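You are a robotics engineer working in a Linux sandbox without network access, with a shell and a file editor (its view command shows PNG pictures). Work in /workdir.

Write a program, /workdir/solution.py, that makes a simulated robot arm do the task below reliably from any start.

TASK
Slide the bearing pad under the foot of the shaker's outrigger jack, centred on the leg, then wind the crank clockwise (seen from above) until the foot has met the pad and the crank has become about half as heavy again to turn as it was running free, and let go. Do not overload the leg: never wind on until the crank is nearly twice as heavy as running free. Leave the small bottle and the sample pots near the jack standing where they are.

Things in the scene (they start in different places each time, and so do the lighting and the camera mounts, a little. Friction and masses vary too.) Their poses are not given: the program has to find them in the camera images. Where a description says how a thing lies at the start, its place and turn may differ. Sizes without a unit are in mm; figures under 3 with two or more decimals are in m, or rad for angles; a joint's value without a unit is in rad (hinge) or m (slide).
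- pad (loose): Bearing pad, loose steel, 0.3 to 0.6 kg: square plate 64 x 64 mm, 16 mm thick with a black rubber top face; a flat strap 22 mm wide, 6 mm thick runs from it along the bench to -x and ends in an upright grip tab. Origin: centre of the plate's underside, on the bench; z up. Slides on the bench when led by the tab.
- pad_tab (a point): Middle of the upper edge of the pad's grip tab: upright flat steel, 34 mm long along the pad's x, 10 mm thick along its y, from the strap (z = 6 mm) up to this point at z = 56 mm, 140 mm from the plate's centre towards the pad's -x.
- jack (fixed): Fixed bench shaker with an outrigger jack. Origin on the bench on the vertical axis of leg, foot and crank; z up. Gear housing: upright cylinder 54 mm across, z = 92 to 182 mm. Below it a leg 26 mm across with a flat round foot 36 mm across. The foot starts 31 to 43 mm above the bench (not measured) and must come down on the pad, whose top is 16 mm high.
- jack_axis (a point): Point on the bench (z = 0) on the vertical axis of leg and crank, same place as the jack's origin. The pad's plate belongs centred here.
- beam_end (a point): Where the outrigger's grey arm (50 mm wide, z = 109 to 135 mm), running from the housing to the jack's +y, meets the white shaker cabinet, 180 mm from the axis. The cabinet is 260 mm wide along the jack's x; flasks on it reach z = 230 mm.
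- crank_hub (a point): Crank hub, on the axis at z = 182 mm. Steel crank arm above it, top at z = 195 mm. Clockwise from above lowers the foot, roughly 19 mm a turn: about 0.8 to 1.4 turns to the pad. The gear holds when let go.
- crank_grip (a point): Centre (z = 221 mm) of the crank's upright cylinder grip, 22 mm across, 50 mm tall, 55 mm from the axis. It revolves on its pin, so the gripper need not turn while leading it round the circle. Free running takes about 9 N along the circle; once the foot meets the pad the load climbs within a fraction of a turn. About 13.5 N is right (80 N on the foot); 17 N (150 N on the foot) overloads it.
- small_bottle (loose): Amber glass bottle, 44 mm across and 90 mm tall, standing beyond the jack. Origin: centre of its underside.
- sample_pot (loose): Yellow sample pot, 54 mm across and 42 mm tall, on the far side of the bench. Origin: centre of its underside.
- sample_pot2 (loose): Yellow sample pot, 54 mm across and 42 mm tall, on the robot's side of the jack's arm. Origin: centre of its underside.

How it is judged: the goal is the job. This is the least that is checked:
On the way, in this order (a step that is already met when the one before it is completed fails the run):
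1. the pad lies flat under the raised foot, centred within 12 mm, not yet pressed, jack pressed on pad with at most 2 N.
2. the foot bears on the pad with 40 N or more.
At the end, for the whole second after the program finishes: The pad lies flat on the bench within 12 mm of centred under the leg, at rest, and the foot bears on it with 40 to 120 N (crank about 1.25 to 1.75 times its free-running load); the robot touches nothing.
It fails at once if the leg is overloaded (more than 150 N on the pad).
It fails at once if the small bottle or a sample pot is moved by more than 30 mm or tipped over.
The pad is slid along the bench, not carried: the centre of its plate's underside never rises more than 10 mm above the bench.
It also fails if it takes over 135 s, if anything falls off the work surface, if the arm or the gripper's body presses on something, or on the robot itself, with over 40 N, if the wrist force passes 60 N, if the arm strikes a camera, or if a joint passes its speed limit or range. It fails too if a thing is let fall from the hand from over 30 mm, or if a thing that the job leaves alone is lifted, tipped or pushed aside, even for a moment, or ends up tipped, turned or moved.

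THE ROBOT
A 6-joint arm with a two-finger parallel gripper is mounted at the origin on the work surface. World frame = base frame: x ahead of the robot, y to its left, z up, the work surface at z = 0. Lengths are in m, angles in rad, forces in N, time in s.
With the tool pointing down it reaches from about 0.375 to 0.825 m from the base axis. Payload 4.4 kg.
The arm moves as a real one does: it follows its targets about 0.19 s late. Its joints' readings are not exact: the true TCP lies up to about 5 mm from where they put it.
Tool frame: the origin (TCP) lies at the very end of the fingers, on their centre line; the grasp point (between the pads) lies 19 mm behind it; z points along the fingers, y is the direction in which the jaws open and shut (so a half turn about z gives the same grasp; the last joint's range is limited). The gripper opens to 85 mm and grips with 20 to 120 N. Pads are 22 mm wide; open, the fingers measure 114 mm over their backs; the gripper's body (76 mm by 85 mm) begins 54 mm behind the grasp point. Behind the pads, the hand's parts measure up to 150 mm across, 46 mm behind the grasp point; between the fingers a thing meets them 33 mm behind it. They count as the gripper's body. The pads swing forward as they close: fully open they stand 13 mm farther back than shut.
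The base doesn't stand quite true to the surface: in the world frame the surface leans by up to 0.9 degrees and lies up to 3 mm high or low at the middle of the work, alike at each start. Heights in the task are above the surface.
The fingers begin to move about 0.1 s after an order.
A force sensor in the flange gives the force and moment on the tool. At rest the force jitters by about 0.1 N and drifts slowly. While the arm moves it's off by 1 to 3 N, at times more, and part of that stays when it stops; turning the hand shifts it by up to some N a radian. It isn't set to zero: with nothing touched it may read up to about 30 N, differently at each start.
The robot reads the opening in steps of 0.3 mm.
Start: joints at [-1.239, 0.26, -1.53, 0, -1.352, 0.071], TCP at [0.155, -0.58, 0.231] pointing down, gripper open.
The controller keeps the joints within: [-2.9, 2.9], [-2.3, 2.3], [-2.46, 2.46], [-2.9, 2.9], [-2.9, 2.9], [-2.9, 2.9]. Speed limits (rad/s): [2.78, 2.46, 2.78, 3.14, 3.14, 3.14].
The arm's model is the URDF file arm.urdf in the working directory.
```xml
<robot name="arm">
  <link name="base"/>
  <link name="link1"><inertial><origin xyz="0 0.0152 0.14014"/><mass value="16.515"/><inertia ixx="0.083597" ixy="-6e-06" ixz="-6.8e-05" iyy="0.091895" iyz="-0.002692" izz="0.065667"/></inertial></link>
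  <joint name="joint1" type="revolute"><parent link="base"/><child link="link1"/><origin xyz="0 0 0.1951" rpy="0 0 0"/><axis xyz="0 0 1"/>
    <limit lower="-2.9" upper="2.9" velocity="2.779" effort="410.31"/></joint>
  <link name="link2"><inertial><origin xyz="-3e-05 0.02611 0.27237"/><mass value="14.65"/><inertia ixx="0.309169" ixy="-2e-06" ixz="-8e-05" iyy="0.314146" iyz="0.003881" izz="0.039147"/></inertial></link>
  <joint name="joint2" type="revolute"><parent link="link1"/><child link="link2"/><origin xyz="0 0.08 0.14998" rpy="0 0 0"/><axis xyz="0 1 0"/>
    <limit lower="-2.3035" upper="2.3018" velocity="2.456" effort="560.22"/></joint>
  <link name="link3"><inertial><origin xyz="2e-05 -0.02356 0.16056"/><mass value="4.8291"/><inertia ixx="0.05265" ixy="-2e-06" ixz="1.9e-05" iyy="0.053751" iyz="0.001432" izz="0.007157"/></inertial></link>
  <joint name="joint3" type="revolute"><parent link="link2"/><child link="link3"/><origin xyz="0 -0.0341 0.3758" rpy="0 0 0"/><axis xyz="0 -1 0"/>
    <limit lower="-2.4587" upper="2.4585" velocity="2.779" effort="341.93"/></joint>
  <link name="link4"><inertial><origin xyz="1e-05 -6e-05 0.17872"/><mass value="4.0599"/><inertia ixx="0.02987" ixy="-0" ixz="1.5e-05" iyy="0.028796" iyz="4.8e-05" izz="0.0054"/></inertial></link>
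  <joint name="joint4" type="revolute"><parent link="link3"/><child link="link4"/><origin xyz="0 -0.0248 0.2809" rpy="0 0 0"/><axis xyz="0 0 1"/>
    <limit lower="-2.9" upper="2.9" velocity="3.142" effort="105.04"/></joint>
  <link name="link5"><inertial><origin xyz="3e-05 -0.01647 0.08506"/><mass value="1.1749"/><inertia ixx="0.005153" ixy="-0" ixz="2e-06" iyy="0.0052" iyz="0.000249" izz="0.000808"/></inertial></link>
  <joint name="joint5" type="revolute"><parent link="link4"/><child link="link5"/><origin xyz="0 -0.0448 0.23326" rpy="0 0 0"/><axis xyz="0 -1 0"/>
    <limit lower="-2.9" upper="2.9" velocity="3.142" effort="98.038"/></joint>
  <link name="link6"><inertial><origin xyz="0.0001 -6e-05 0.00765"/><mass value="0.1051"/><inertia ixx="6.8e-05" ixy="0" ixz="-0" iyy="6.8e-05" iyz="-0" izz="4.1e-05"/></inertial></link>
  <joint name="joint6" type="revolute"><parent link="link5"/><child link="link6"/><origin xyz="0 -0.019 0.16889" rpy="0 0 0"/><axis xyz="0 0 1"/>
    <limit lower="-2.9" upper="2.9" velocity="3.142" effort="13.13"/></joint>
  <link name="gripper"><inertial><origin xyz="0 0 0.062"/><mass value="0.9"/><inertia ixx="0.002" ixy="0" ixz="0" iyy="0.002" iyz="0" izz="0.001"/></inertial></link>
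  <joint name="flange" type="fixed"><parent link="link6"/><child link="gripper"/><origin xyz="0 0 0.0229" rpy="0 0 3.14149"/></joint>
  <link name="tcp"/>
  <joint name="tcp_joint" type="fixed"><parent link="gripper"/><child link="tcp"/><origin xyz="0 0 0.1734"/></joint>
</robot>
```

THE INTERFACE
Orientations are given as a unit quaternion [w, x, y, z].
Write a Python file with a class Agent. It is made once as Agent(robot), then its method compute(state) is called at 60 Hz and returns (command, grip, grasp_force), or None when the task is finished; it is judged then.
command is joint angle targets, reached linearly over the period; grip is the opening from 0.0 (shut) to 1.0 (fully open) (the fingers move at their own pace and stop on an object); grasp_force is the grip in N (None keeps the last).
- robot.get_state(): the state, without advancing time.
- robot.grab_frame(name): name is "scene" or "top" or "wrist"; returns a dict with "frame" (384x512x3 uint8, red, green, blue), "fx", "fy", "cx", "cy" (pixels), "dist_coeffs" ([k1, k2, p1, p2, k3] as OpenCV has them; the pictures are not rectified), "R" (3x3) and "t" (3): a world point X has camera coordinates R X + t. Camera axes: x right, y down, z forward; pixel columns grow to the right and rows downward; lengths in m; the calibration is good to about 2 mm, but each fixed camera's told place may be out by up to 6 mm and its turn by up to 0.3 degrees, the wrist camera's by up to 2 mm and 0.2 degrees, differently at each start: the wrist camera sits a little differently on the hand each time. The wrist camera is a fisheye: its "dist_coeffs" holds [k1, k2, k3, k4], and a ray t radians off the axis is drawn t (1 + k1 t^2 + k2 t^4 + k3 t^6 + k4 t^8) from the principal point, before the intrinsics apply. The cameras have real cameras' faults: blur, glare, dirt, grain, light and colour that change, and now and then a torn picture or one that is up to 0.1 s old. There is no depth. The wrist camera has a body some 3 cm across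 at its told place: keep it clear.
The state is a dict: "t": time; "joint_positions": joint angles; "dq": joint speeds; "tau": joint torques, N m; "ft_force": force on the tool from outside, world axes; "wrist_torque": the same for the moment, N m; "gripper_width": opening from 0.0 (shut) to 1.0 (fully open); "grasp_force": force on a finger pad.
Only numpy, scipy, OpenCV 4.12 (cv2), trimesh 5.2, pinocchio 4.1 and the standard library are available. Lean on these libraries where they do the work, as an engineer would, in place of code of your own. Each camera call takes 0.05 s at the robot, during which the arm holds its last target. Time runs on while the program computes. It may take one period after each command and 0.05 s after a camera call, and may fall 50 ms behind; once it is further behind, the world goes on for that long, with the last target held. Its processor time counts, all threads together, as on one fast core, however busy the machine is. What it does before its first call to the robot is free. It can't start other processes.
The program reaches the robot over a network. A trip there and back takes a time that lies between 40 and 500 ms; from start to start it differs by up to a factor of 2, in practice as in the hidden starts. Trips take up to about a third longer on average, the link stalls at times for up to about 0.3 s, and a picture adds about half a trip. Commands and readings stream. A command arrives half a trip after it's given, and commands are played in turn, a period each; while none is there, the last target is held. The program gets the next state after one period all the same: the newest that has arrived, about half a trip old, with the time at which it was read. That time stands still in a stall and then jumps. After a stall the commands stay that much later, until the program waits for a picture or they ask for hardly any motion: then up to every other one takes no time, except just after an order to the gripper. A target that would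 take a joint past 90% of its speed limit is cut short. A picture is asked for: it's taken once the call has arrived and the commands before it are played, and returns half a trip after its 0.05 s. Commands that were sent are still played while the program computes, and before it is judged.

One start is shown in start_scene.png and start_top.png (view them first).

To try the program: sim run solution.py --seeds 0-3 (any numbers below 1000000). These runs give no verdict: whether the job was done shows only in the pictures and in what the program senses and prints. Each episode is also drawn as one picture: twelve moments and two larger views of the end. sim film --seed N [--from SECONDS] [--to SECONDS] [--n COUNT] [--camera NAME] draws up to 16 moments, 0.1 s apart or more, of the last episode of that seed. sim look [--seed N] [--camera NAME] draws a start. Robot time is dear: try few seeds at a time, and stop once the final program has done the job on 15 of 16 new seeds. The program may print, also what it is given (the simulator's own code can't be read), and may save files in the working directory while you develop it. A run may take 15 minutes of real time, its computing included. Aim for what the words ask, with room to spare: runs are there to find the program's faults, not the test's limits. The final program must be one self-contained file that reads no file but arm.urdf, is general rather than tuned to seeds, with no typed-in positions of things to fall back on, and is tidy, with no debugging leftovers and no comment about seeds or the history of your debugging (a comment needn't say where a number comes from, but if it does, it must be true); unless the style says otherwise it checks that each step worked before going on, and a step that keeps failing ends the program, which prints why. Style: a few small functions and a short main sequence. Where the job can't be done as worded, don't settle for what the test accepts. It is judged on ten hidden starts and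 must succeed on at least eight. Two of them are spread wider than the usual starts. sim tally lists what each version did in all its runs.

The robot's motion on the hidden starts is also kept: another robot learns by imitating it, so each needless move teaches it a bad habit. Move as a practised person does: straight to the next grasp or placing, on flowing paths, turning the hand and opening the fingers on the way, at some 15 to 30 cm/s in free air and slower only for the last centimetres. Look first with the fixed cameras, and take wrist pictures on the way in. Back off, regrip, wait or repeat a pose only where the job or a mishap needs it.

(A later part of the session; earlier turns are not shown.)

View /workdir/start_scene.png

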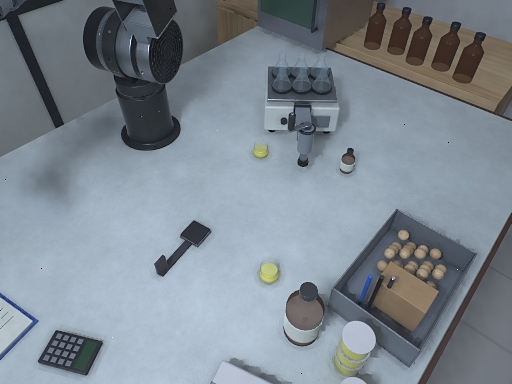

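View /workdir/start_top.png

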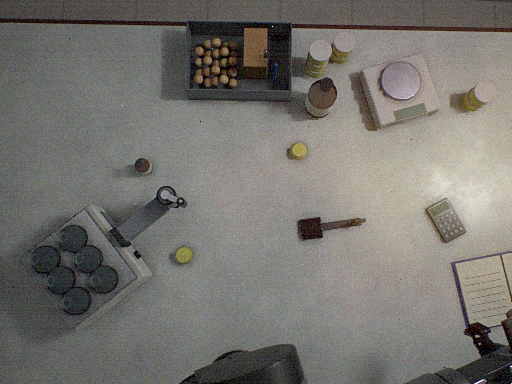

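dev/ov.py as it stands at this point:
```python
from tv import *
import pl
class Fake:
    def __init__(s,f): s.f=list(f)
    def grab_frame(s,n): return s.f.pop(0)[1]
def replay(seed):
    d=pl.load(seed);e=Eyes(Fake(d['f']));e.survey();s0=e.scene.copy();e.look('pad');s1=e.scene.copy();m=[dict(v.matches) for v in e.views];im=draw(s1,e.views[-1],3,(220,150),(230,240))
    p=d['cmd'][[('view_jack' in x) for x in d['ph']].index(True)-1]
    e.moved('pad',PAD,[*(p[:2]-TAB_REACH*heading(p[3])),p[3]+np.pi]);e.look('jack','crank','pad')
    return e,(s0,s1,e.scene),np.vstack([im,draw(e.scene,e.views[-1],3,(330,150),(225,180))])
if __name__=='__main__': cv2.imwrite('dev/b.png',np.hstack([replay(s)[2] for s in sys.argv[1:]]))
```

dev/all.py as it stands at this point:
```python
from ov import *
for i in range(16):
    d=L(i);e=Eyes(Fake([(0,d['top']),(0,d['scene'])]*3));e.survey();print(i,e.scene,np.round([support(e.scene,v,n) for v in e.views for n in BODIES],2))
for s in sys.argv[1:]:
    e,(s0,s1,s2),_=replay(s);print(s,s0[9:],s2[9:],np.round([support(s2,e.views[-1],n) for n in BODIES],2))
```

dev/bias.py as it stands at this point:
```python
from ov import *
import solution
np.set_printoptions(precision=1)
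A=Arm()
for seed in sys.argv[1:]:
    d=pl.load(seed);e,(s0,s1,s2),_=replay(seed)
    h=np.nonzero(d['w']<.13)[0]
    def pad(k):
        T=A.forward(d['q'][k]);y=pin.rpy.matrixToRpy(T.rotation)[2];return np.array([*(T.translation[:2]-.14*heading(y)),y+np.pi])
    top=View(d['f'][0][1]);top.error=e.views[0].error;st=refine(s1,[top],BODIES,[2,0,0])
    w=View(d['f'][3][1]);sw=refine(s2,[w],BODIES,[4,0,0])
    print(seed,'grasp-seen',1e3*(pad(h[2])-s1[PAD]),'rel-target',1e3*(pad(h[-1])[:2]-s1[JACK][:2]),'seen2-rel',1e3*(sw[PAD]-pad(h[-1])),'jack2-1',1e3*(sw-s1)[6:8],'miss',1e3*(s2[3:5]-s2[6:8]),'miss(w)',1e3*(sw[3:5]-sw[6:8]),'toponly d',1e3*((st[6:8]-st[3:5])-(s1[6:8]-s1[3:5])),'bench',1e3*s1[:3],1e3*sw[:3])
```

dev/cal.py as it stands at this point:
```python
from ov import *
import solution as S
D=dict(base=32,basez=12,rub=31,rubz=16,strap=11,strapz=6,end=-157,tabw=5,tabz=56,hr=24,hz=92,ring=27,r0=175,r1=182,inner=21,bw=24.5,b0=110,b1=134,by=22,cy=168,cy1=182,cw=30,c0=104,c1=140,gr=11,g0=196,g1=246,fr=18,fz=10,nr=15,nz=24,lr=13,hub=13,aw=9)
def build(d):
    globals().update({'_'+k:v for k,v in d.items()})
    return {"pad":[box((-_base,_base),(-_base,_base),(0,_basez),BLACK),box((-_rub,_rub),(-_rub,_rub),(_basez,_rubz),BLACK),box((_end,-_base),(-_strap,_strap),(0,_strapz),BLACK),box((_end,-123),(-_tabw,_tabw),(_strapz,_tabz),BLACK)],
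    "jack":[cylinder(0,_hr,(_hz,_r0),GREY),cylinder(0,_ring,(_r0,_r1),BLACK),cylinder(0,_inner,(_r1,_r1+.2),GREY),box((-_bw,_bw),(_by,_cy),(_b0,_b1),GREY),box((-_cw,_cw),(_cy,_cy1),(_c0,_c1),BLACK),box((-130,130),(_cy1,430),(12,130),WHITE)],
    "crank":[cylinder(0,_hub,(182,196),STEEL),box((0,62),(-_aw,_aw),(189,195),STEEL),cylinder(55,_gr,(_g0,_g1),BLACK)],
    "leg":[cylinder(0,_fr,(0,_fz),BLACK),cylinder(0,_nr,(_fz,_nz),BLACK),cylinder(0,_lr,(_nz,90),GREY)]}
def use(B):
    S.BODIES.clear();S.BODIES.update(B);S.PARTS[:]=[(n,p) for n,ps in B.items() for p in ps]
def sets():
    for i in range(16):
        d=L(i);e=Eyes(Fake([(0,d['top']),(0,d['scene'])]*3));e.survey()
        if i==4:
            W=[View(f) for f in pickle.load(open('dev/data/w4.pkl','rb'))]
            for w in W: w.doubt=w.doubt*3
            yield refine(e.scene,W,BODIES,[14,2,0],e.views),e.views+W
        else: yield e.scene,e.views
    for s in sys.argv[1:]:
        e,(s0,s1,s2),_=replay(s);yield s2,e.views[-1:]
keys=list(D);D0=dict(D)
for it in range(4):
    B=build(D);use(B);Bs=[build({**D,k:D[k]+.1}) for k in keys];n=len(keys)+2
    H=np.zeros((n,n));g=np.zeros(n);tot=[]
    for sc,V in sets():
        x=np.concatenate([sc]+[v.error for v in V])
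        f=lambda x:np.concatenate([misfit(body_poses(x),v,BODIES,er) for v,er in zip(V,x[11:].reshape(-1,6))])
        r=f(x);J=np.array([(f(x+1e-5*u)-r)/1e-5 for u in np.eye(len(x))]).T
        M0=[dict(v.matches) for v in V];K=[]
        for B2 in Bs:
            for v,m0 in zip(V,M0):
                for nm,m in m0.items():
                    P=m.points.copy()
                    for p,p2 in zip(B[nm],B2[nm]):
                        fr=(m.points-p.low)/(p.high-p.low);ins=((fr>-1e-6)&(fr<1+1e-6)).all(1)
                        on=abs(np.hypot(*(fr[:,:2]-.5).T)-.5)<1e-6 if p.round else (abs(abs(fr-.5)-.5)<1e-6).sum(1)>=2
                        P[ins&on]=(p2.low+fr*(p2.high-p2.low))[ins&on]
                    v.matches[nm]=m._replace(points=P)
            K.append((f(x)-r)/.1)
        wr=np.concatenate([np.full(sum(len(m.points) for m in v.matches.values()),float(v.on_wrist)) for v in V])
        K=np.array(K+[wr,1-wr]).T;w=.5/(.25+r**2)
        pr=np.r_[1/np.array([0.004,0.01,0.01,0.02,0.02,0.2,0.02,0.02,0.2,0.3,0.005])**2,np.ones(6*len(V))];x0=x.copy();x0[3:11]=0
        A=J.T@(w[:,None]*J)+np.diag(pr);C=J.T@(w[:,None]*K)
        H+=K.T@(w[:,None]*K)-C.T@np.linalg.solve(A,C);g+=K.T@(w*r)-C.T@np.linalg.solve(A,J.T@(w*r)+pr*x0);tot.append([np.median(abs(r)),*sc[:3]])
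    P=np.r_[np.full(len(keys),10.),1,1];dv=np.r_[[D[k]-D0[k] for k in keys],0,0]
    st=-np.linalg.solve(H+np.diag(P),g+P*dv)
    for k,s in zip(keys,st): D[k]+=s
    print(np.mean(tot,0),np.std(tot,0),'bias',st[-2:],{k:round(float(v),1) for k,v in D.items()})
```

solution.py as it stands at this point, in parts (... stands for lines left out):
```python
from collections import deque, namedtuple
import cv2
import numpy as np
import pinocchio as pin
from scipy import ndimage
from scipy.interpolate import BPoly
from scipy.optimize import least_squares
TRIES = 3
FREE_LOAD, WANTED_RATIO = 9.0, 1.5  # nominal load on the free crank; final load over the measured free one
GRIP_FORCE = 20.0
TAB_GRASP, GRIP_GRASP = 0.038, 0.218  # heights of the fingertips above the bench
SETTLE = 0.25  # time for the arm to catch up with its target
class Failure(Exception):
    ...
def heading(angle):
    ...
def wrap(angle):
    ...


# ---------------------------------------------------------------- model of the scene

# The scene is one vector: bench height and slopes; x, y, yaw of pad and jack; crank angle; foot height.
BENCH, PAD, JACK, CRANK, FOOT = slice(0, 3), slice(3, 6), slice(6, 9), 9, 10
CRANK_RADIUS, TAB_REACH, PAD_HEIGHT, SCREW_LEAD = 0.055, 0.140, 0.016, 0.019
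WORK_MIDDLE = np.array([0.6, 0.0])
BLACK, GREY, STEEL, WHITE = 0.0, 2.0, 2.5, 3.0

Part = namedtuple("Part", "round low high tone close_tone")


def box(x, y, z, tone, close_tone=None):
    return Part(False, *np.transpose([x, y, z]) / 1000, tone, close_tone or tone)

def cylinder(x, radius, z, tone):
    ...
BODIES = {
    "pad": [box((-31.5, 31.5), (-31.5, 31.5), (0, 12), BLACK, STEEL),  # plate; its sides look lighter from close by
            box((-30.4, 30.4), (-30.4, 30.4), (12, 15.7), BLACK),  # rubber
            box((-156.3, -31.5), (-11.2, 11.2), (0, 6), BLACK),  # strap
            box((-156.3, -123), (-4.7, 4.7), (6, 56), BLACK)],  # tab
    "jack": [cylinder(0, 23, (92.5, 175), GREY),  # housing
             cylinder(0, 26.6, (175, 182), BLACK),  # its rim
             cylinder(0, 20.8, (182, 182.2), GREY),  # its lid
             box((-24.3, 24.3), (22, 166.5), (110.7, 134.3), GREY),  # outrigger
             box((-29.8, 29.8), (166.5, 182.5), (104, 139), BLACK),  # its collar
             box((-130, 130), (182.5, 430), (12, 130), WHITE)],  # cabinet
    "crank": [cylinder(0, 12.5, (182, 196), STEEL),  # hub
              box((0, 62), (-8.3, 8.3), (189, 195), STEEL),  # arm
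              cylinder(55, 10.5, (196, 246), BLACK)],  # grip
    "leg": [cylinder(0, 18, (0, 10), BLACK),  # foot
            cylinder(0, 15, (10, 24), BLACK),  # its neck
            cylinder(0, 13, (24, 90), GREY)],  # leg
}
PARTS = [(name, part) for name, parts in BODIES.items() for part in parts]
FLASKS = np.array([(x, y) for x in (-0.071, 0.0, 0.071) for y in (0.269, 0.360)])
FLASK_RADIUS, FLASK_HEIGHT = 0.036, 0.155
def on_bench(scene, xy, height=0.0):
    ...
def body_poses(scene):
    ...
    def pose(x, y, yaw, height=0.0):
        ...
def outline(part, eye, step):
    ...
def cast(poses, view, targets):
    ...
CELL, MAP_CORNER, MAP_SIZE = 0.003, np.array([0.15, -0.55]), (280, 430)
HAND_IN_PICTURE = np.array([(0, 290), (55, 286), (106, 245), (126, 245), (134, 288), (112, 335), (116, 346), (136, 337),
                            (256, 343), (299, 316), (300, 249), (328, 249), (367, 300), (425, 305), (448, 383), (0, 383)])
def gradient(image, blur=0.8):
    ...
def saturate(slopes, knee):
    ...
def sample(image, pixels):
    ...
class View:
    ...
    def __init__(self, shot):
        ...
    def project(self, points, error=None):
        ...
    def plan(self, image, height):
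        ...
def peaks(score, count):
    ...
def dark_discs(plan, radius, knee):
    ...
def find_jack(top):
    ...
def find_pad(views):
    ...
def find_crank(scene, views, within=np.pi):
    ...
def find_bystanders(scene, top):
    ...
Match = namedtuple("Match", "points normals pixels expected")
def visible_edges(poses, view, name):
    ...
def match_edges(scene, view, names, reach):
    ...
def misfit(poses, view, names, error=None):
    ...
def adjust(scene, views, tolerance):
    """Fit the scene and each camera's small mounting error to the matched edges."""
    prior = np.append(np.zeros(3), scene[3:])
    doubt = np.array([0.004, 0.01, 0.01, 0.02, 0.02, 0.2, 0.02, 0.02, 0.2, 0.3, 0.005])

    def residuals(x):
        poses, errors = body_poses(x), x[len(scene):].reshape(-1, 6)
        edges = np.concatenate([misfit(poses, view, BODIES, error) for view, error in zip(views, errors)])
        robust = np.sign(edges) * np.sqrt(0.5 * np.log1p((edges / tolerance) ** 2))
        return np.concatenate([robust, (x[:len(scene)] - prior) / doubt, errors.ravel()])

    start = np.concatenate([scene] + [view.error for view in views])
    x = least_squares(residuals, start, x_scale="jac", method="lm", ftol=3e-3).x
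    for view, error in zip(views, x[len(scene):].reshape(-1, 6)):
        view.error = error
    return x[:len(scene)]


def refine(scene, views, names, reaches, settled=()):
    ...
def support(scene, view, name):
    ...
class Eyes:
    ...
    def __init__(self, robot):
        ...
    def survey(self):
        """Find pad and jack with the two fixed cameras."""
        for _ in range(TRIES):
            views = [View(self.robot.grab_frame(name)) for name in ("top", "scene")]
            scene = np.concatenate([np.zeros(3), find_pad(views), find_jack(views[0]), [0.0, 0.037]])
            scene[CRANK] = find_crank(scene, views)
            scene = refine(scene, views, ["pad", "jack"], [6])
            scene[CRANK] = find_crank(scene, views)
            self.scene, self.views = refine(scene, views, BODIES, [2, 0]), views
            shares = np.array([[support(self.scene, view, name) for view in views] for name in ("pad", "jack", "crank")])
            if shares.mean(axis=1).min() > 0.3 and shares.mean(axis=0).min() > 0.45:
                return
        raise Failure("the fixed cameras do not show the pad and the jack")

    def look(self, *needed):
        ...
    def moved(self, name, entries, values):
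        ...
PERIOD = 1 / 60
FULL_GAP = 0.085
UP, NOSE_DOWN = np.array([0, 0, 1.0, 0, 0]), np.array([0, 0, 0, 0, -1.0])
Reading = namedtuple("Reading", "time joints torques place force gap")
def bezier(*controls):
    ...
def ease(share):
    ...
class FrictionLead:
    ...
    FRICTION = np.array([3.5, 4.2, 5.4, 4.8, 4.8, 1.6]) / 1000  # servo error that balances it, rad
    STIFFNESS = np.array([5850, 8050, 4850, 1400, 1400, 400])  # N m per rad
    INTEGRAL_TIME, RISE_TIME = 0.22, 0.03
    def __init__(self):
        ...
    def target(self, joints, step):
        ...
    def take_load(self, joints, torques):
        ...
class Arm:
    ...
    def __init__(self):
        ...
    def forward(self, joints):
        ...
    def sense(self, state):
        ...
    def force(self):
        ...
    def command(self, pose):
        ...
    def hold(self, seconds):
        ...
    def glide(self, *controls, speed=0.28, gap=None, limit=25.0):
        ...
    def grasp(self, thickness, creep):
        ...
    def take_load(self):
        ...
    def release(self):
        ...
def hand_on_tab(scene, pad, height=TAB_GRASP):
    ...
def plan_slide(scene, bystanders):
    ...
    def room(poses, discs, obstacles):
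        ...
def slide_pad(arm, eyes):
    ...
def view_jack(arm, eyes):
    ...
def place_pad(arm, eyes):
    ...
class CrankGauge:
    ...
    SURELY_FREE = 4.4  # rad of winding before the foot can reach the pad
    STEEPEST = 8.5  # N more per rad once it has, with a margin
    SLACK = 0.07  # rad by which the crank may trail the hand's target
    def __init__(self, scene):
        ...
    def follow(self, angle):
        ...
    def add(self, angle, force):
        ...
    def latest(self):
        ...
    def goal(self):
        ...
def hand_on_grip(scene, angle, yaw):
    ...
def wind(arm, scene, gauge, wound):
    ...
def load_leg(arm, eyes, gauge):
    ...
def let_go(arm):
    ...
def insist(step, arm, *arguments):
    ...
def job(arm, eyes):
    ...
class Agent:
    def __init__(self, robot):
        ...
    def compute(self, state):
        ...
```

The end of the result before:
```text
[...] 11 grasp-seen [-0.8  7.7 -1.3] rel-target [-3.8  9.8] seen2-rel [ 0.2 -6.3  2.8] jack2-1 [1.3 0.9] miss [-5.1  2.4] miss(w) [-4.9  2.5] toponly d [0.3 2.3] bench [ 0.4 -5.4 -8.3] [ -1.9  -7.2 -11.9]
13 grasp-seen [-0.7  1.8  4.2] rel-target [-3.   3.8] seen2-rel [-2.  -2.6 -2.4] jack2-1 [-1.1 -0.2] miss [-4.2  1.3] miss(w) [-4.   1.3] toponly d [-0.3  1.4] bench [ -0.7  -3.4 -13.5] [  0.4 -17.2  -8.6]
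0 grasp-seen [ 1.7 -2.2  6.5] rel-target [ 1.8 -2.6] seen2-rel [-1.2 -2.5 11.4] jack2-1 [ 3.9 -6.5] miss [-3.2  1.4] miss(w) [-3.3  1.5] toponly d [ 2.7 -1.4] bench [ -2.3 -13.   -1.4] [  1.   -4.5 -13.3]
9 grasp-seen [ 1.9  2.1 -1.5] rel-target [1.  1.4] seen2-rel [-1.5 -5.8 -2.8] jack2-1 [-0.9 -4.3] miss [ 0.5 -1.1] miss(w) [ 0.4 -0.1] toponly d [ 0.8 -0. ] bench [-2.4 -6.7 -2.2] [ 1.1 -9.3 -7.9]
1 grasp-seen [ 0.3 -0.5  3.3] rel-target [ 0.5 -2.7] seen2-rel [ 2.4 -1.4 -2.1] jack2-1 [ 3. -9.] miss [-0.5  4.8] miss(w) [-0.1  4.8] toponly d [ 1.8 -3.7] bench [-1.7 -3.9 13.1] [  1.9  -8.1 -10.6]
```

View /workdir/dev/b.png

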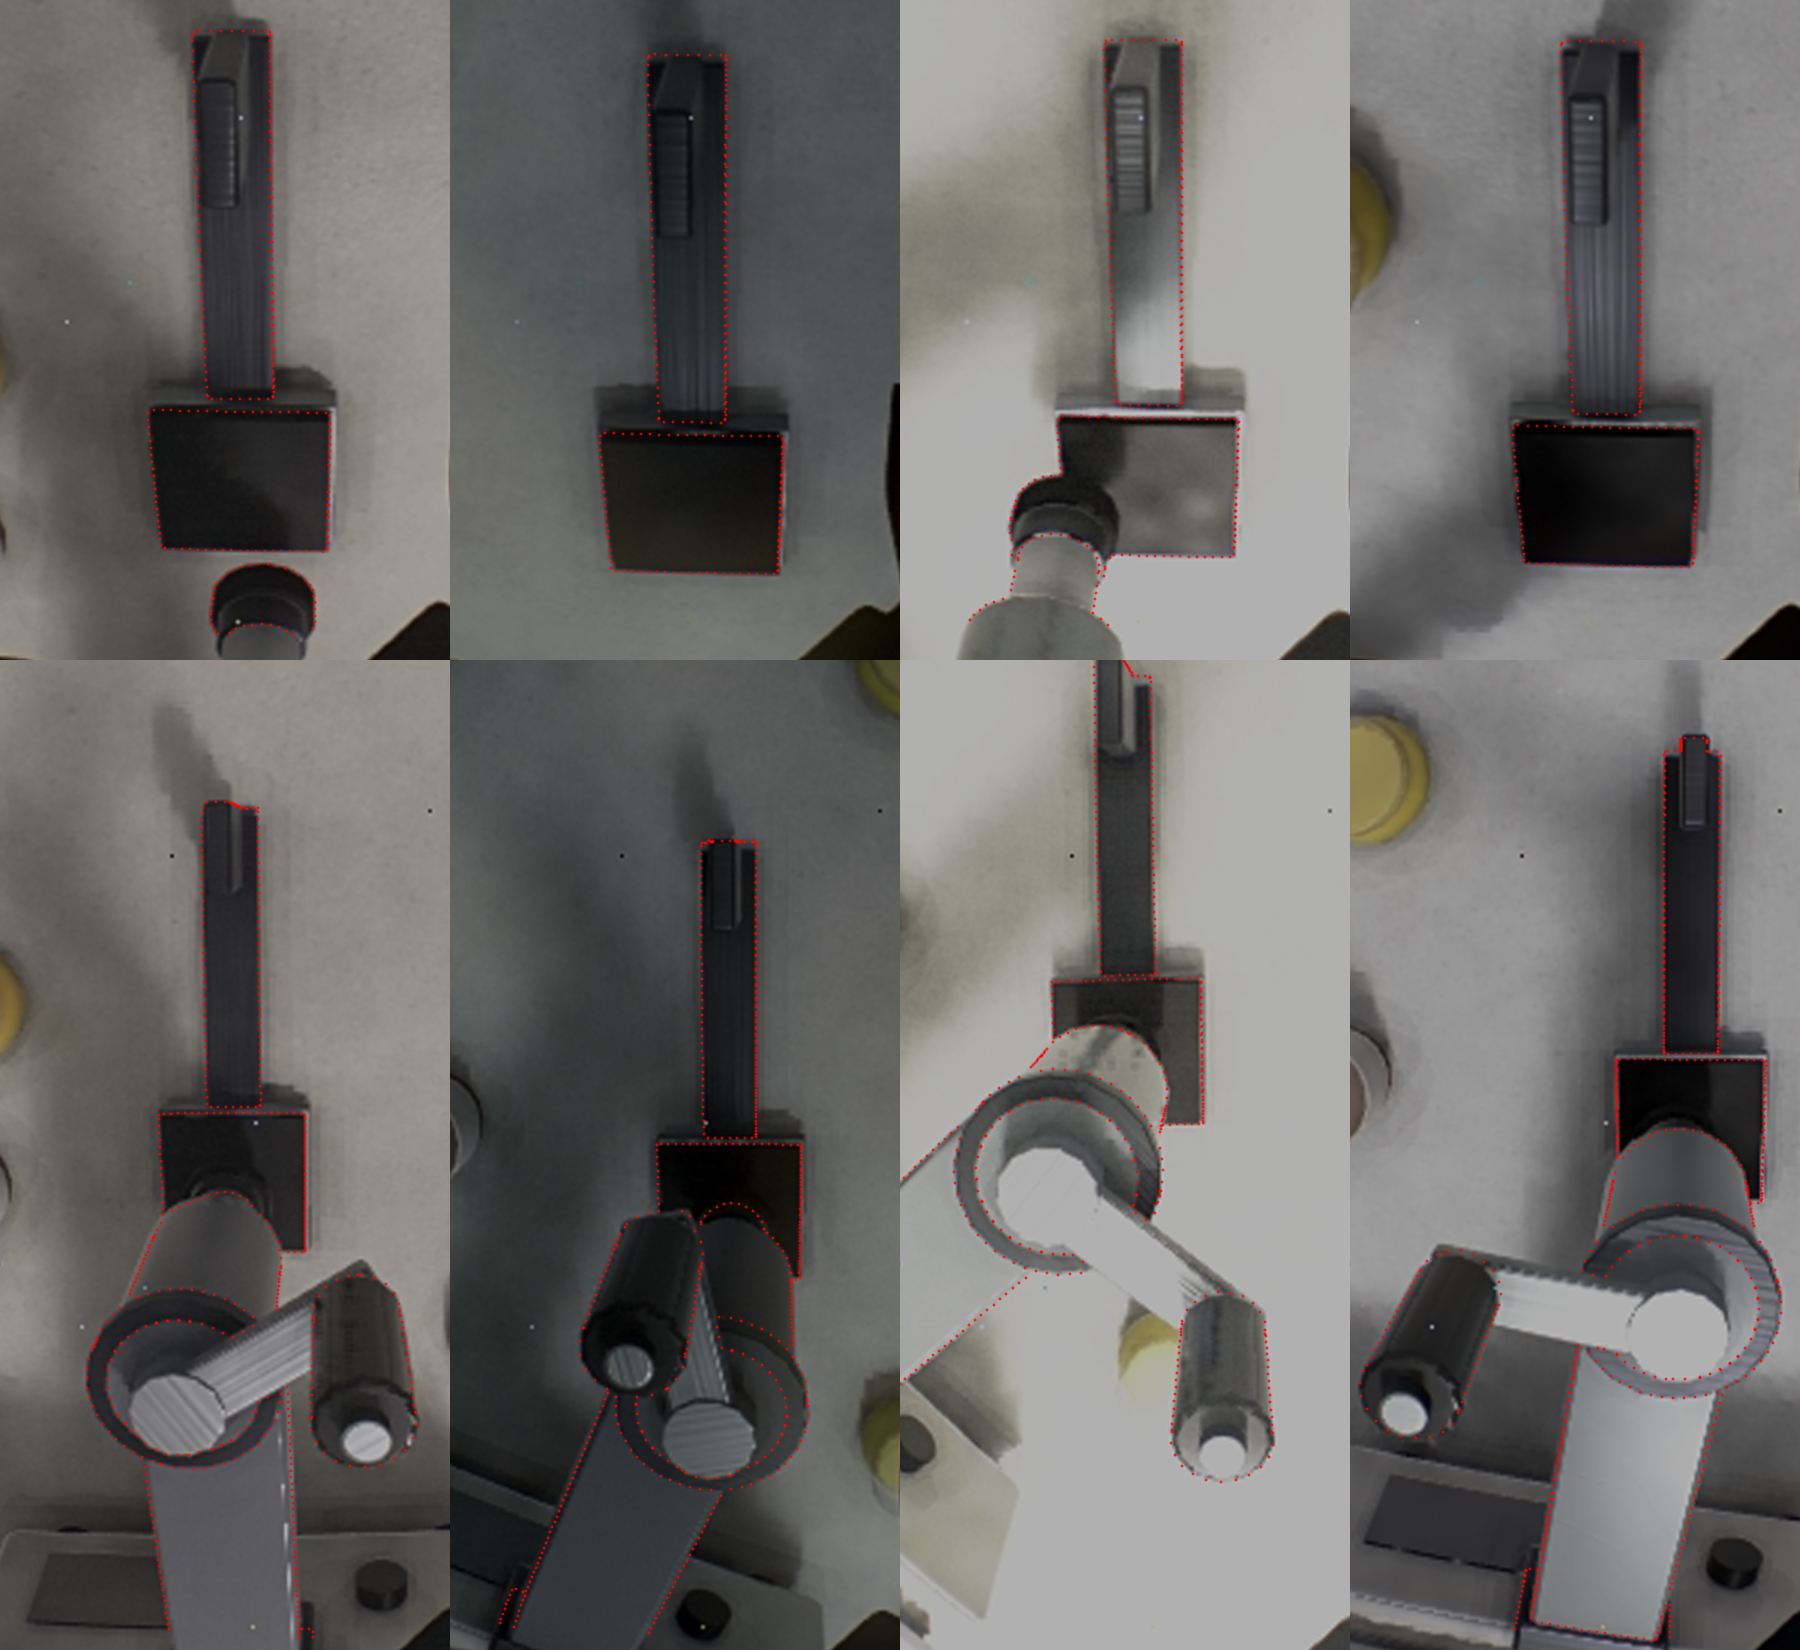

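```bash
cd /workdir; python - <<'E'
s=open('solution.py').read()
s=s.replace("WORK_MIDDLE = np.array([0.6, 0.0])\n","WORK_MIDDLE = np.array([0.6, 0.0])\nBENCH_PLANE = np.array([-0.002, -0.005, -0.006])  # how the base stands to the bench: height there, and slopes\n")
s=s.replace("prior = np.append(np.zeros(3), scene[3:])","prior = np.append(BENCH_PLANE, scene[3:])").replace("np.concatenate([np.zeros(3), find_pad","np.concatenate([BENCH_PLANE, find_pad")
s=s.replace("[0.004, 0.01, 0.01, 0.02","[0.002, 0.001, 0.001, 0.02").replace("np.sqrt(0.5 * np.log1p","np.sqrt(0.25 * np.log1p")
s=s.replace("refine(scene, views, BODIES, [2, 0])","refine(scene, views, BODIES, [2, 0, 0])")
open('solution.py','w').write(s)
c=open('dev/cal.py').read()
c=c.replace("(0,_basez),BLACK)","(0,_basez),BLACK,STEEL)").replace("[0.004,0.01,0.01,","[0.002,0.001,0.001,").replace("x0[3:11]=0","x0[3:11]=0;x0[:3]-=BENCH_PLANE").replace("yield s2,e.views[-1:]","yield s2,e.views[-1:]\n        e=Eyes(Fake(pl.load(s)['f']));e.survey();e.look('pad');yield e.scene,e.views")
open('dev/cal.py','w').write(c)
E
cat > dev/bias.py <<'E'
from ov import *
np.set_printoptions(precision=1)
A=Arm();R=[]
for seed in sys.argv[1:]:
    d=pl.load(seed);e,(s0,s1,s2),_=replay(seed)
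    h=np.nonzero(d['w']<.13)[0]
    def pad(k):
        T=A.forward(d['q'][k]);y=pin.rpy.matrixToRpy(T.rotation)[2];return np.array([*(T.translation[:2]-.14*heading(y)),y+np.pi])
    g,r=pad(h[2]),pad(h[-1]);miss=s2[3:5]-s2[6:8]
    pred=miss-(r[:2]-s1[6:8])+((g[:2]-s1[3:5])@heading(g[2]))*heading(r[2]);R.append(pred*1e3)
    print(seed,'pred',pred*1e3,'miss',miss*1e3,'seen2-rel',1e3*(s2[PAD]-r),'pad1-0',1e3*(s1-s0)[3:6],'jack2-1',1e3*(s2-s1)[6:8],'bench',1e3*s0[:3],1e3*s1[:3],1e3*s2[:3],'foot',1e3*np.r_[s0[10],s1[10],s2[10]],e.views[2].error[:3],e.views[3].error[:3])
print(np.mean(R,0),np.std(R,0))
E
python dev/all.py | head -10; python dev/bias.py 4 2 11 13 0 9 1; python dev/cal.py 4 2 11 13 0 9 1 | tail -1
python - <<'E'
import sys;sys.path.insert(0,'dev')
from ov import *
rows=[]
for i in (9,1):
    d=L(i);e=Eyes(Fake([(0,d['top']),(0,d['scene'])]));e.survey();s=e.scene;P=body_poses(s)
    rows.append(np.hstack([draw(s,v,7,(90,65),v.project((P['jack'][1]+[0,0,.15])[None])[0]) for v in e.views]))
cv2.imwrite('dev/b.png',np.hstack(rows))
E
```

View /workdir/dev/b.png

```text
0 [-0.002 -0.005 -0.006  0.535 -0.062  2.195  0.561 -0.05  -0.378  2.922  0.035] [0.98 0.64 0.88 0.   0.83 0.56 0.89 1.  ]
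1 [-0.002 -0.005 -0.006  0.508 -0.04   2.207  0.618  0.119  0.225 -0.738  0.024] [0.98 0.76 0.9  0.   0.65 0.36 0.65 0.81]
2 [-0.002 -0.005 -0.006  0.503 -0.316  1.153  0.591  0.02  -0.329 -2.445  0.037] [0.99 0.75 0.83 0.   0.92 0.87 0.9  0.96]
3 [-0.002 -0.005 -0.006  0.485 -0.237  1.998  0.578  0.023  0.121  0.029  0.042] [0.97 0.76 0.73 0.   0.94 0.68 0.8  1.  ]
4 [-0.002 -0.005 -0.006  0.517 -0.162  2.234  0.571 -0.    -0.372 -2.518  0.036] [0.91 0.76 0.86 0.   0.99 0.92 1.   1.  ]
5 [-0.002 -0.005 -0.006  0.426 -0.2    1.24   0.557  0.046 -0.07   0.009  0.044] [0.98 0.71 0.93 0.   0.96 0.6  0.8  1.  ]
6 [-0.002 -0.005 -0.006  0.48  -0.172  1.935  0.588 -0.052 -0.131  2.493  0.031] [0.99 0.71 0.86 0.   0.99 0.88 1.   0.96]
7 [-0.002 -0.005 -0.006  0.474 -0.158  1.739  0.567  0.19  -0.033 -0.932  0.04 ] [0.96 0.81 0.97 0.   0.99 0.7  0.82 1.  ]
8 [-0.003 -0.005 -0.006  0.533 -0.253  1.028  0.495  0.085  0.196 -3.004  0.032] [0.98 0.71 0.9  0.   0.9  0.8  0.9  1.  ]
9 [-0.002 -0.005 -0.006  0.683 -0.1    1.516  0.677 -0.064 -0.024 -2.31   0.037] [0.99 0.71 0.26 0.   0.8  0.65 0.6  1.  ]
4 pred [-2.   0.8] miss [-3.   2.7] seen2-rel [ 2.  -5.2  7. ] pad1-0 [ 2.7 -5.5  1. ] jack2-1 [ 1.4 -1.3] bench [-2.4 -5.  -6. ] [-1.4 -5.1 -6. ] [-1.8 -5.1 -6.3] foot [35.5 35.5 36.1] [0. 0. 0.] [ 0.4  0.6 -0.3]
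2 pred [-3.6  0.3] miss [-4.4  2.9] seen2-rel [-3.1 -3.6 -0.8] pad1-0 [-1.5 -2.3 -5.6] jack2-1 [ 0.9 -3.1] bench [-2.3 -5.  -6.1] [-2.  -5.1 -6.1] [-3.  -5.1 -6. ] foot [37.3 37.2 37.2] [0. 0. 0.] [ 0.1 -0.1  0.4]
11 pred [-3.8 -1. ] miss [-5.4  1.7] seen2-rel [-0.5 -6.2  4.9] pad1-0 [ 2.8 -2.6 -2.2] jack2-1 [0.9 0.8] bench [-2.8 -5.1 -6.1] [-0.6 -5.1 -6.2] [-1.7 -5.2 -6.2] foot [42.7 42.8 42.7] [0. 0. 0.] [ 0.4 -0.   0.6]
13 pred [-3.1 -0.2] miss [-5.7  0.8] seen2-rel [-1.2 -1.6  2.7] pad1-0 [-3.3 -5.9 -2.2] jack2-1 [ 2.  -0.1] bench [-2.5 -5.  -6.1] [-0.9 -5.  -6.3] [-1.1 -5.5 -6.2] foot [43.1 43.2 43.3] [0. 0. 0.] [0.7 1.2 0.9]
0 pred [-3.   0.1] miss [-3.4  0.7] seen2-rel [-2.1 -1.2 11.6] pad1-0 [-2.8 -2.2 -6.2] jack2-1 [ 1.9 -3.3] bench [-1.9 -5.1 -6.1] [-2.3 -5.3 -6. ] [ 0.8 -5.2 -6.4] foot [35.3 32.  31.5] [-0.4  0.4 -0.1] [1.1 0.1 0.3]
9 pred [-0.8 -0.2] miss [-0.2 -0.6] seen2-rel [-1.1 -5.1 -1. ] pad1-0 [-2.4 -5.  -3.3] jack2-1 [-0.1 -1.9] bench [-2.2 -5.  -6. ] [-2.3 -5.1 -5.9] [-0.3 -5.3 -6.1] foot [36.8 35.6 35.2] [-0.   0.1 -0.1] [0.3 0.5 0.7]
1 pred [0.  2.5] miss [-0.3  4. ] seen2-rel [ 2.4 -0.4 -2.6] pad1-0 [ 1.3 -6.2 -6.3] jack2-1 [ 2.5 -3.2] bench [-1.7 -5.  -5.9] [-1.9 -5.1 -5.9] [ 0.3 -5.1 -6.1] foot [24.4 24.5 24. ] [0. 0. 0.] [0.3 0.7 0.2]
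[-2.3  0.3] [1.4 1. ]
[ 0.207 -0.002 -0.005 -0.006] [0.054 0.001 0.    0.   ] bias [-0.133  0.012] {'base': 31.2, 'basez': 10.9, 'rub': 30.7, 'rubz': 15.5, 'strap': 11.4, 'strapz': 6.2, 'end': -156.0, 'tabw': 4.7, 'tabz': 55.7, 'hr': 23.1, 'hz': 92.8, 'ring': 26.6, 'r0': 175.1, 'r1': 182.1, 'inner': 20.7, 'bw': 24.3, 'b0': 110.9, 'b1': 134.4, 'by': 21.7, 'cy': 166.2, 'cy1': 182.9, 'cw': 29.8, 'c0': 103.7, 'c1': 138.7, 'gr': 10.4, 'g0': 196.2, 'g1': 246.5, 'fr': 17.9, 'fz': 10.1, 'nr': 15.3, 'nz': 23.7, 'lr': 12.8, 'hub': 12.4, 'aw': 8.2}
```

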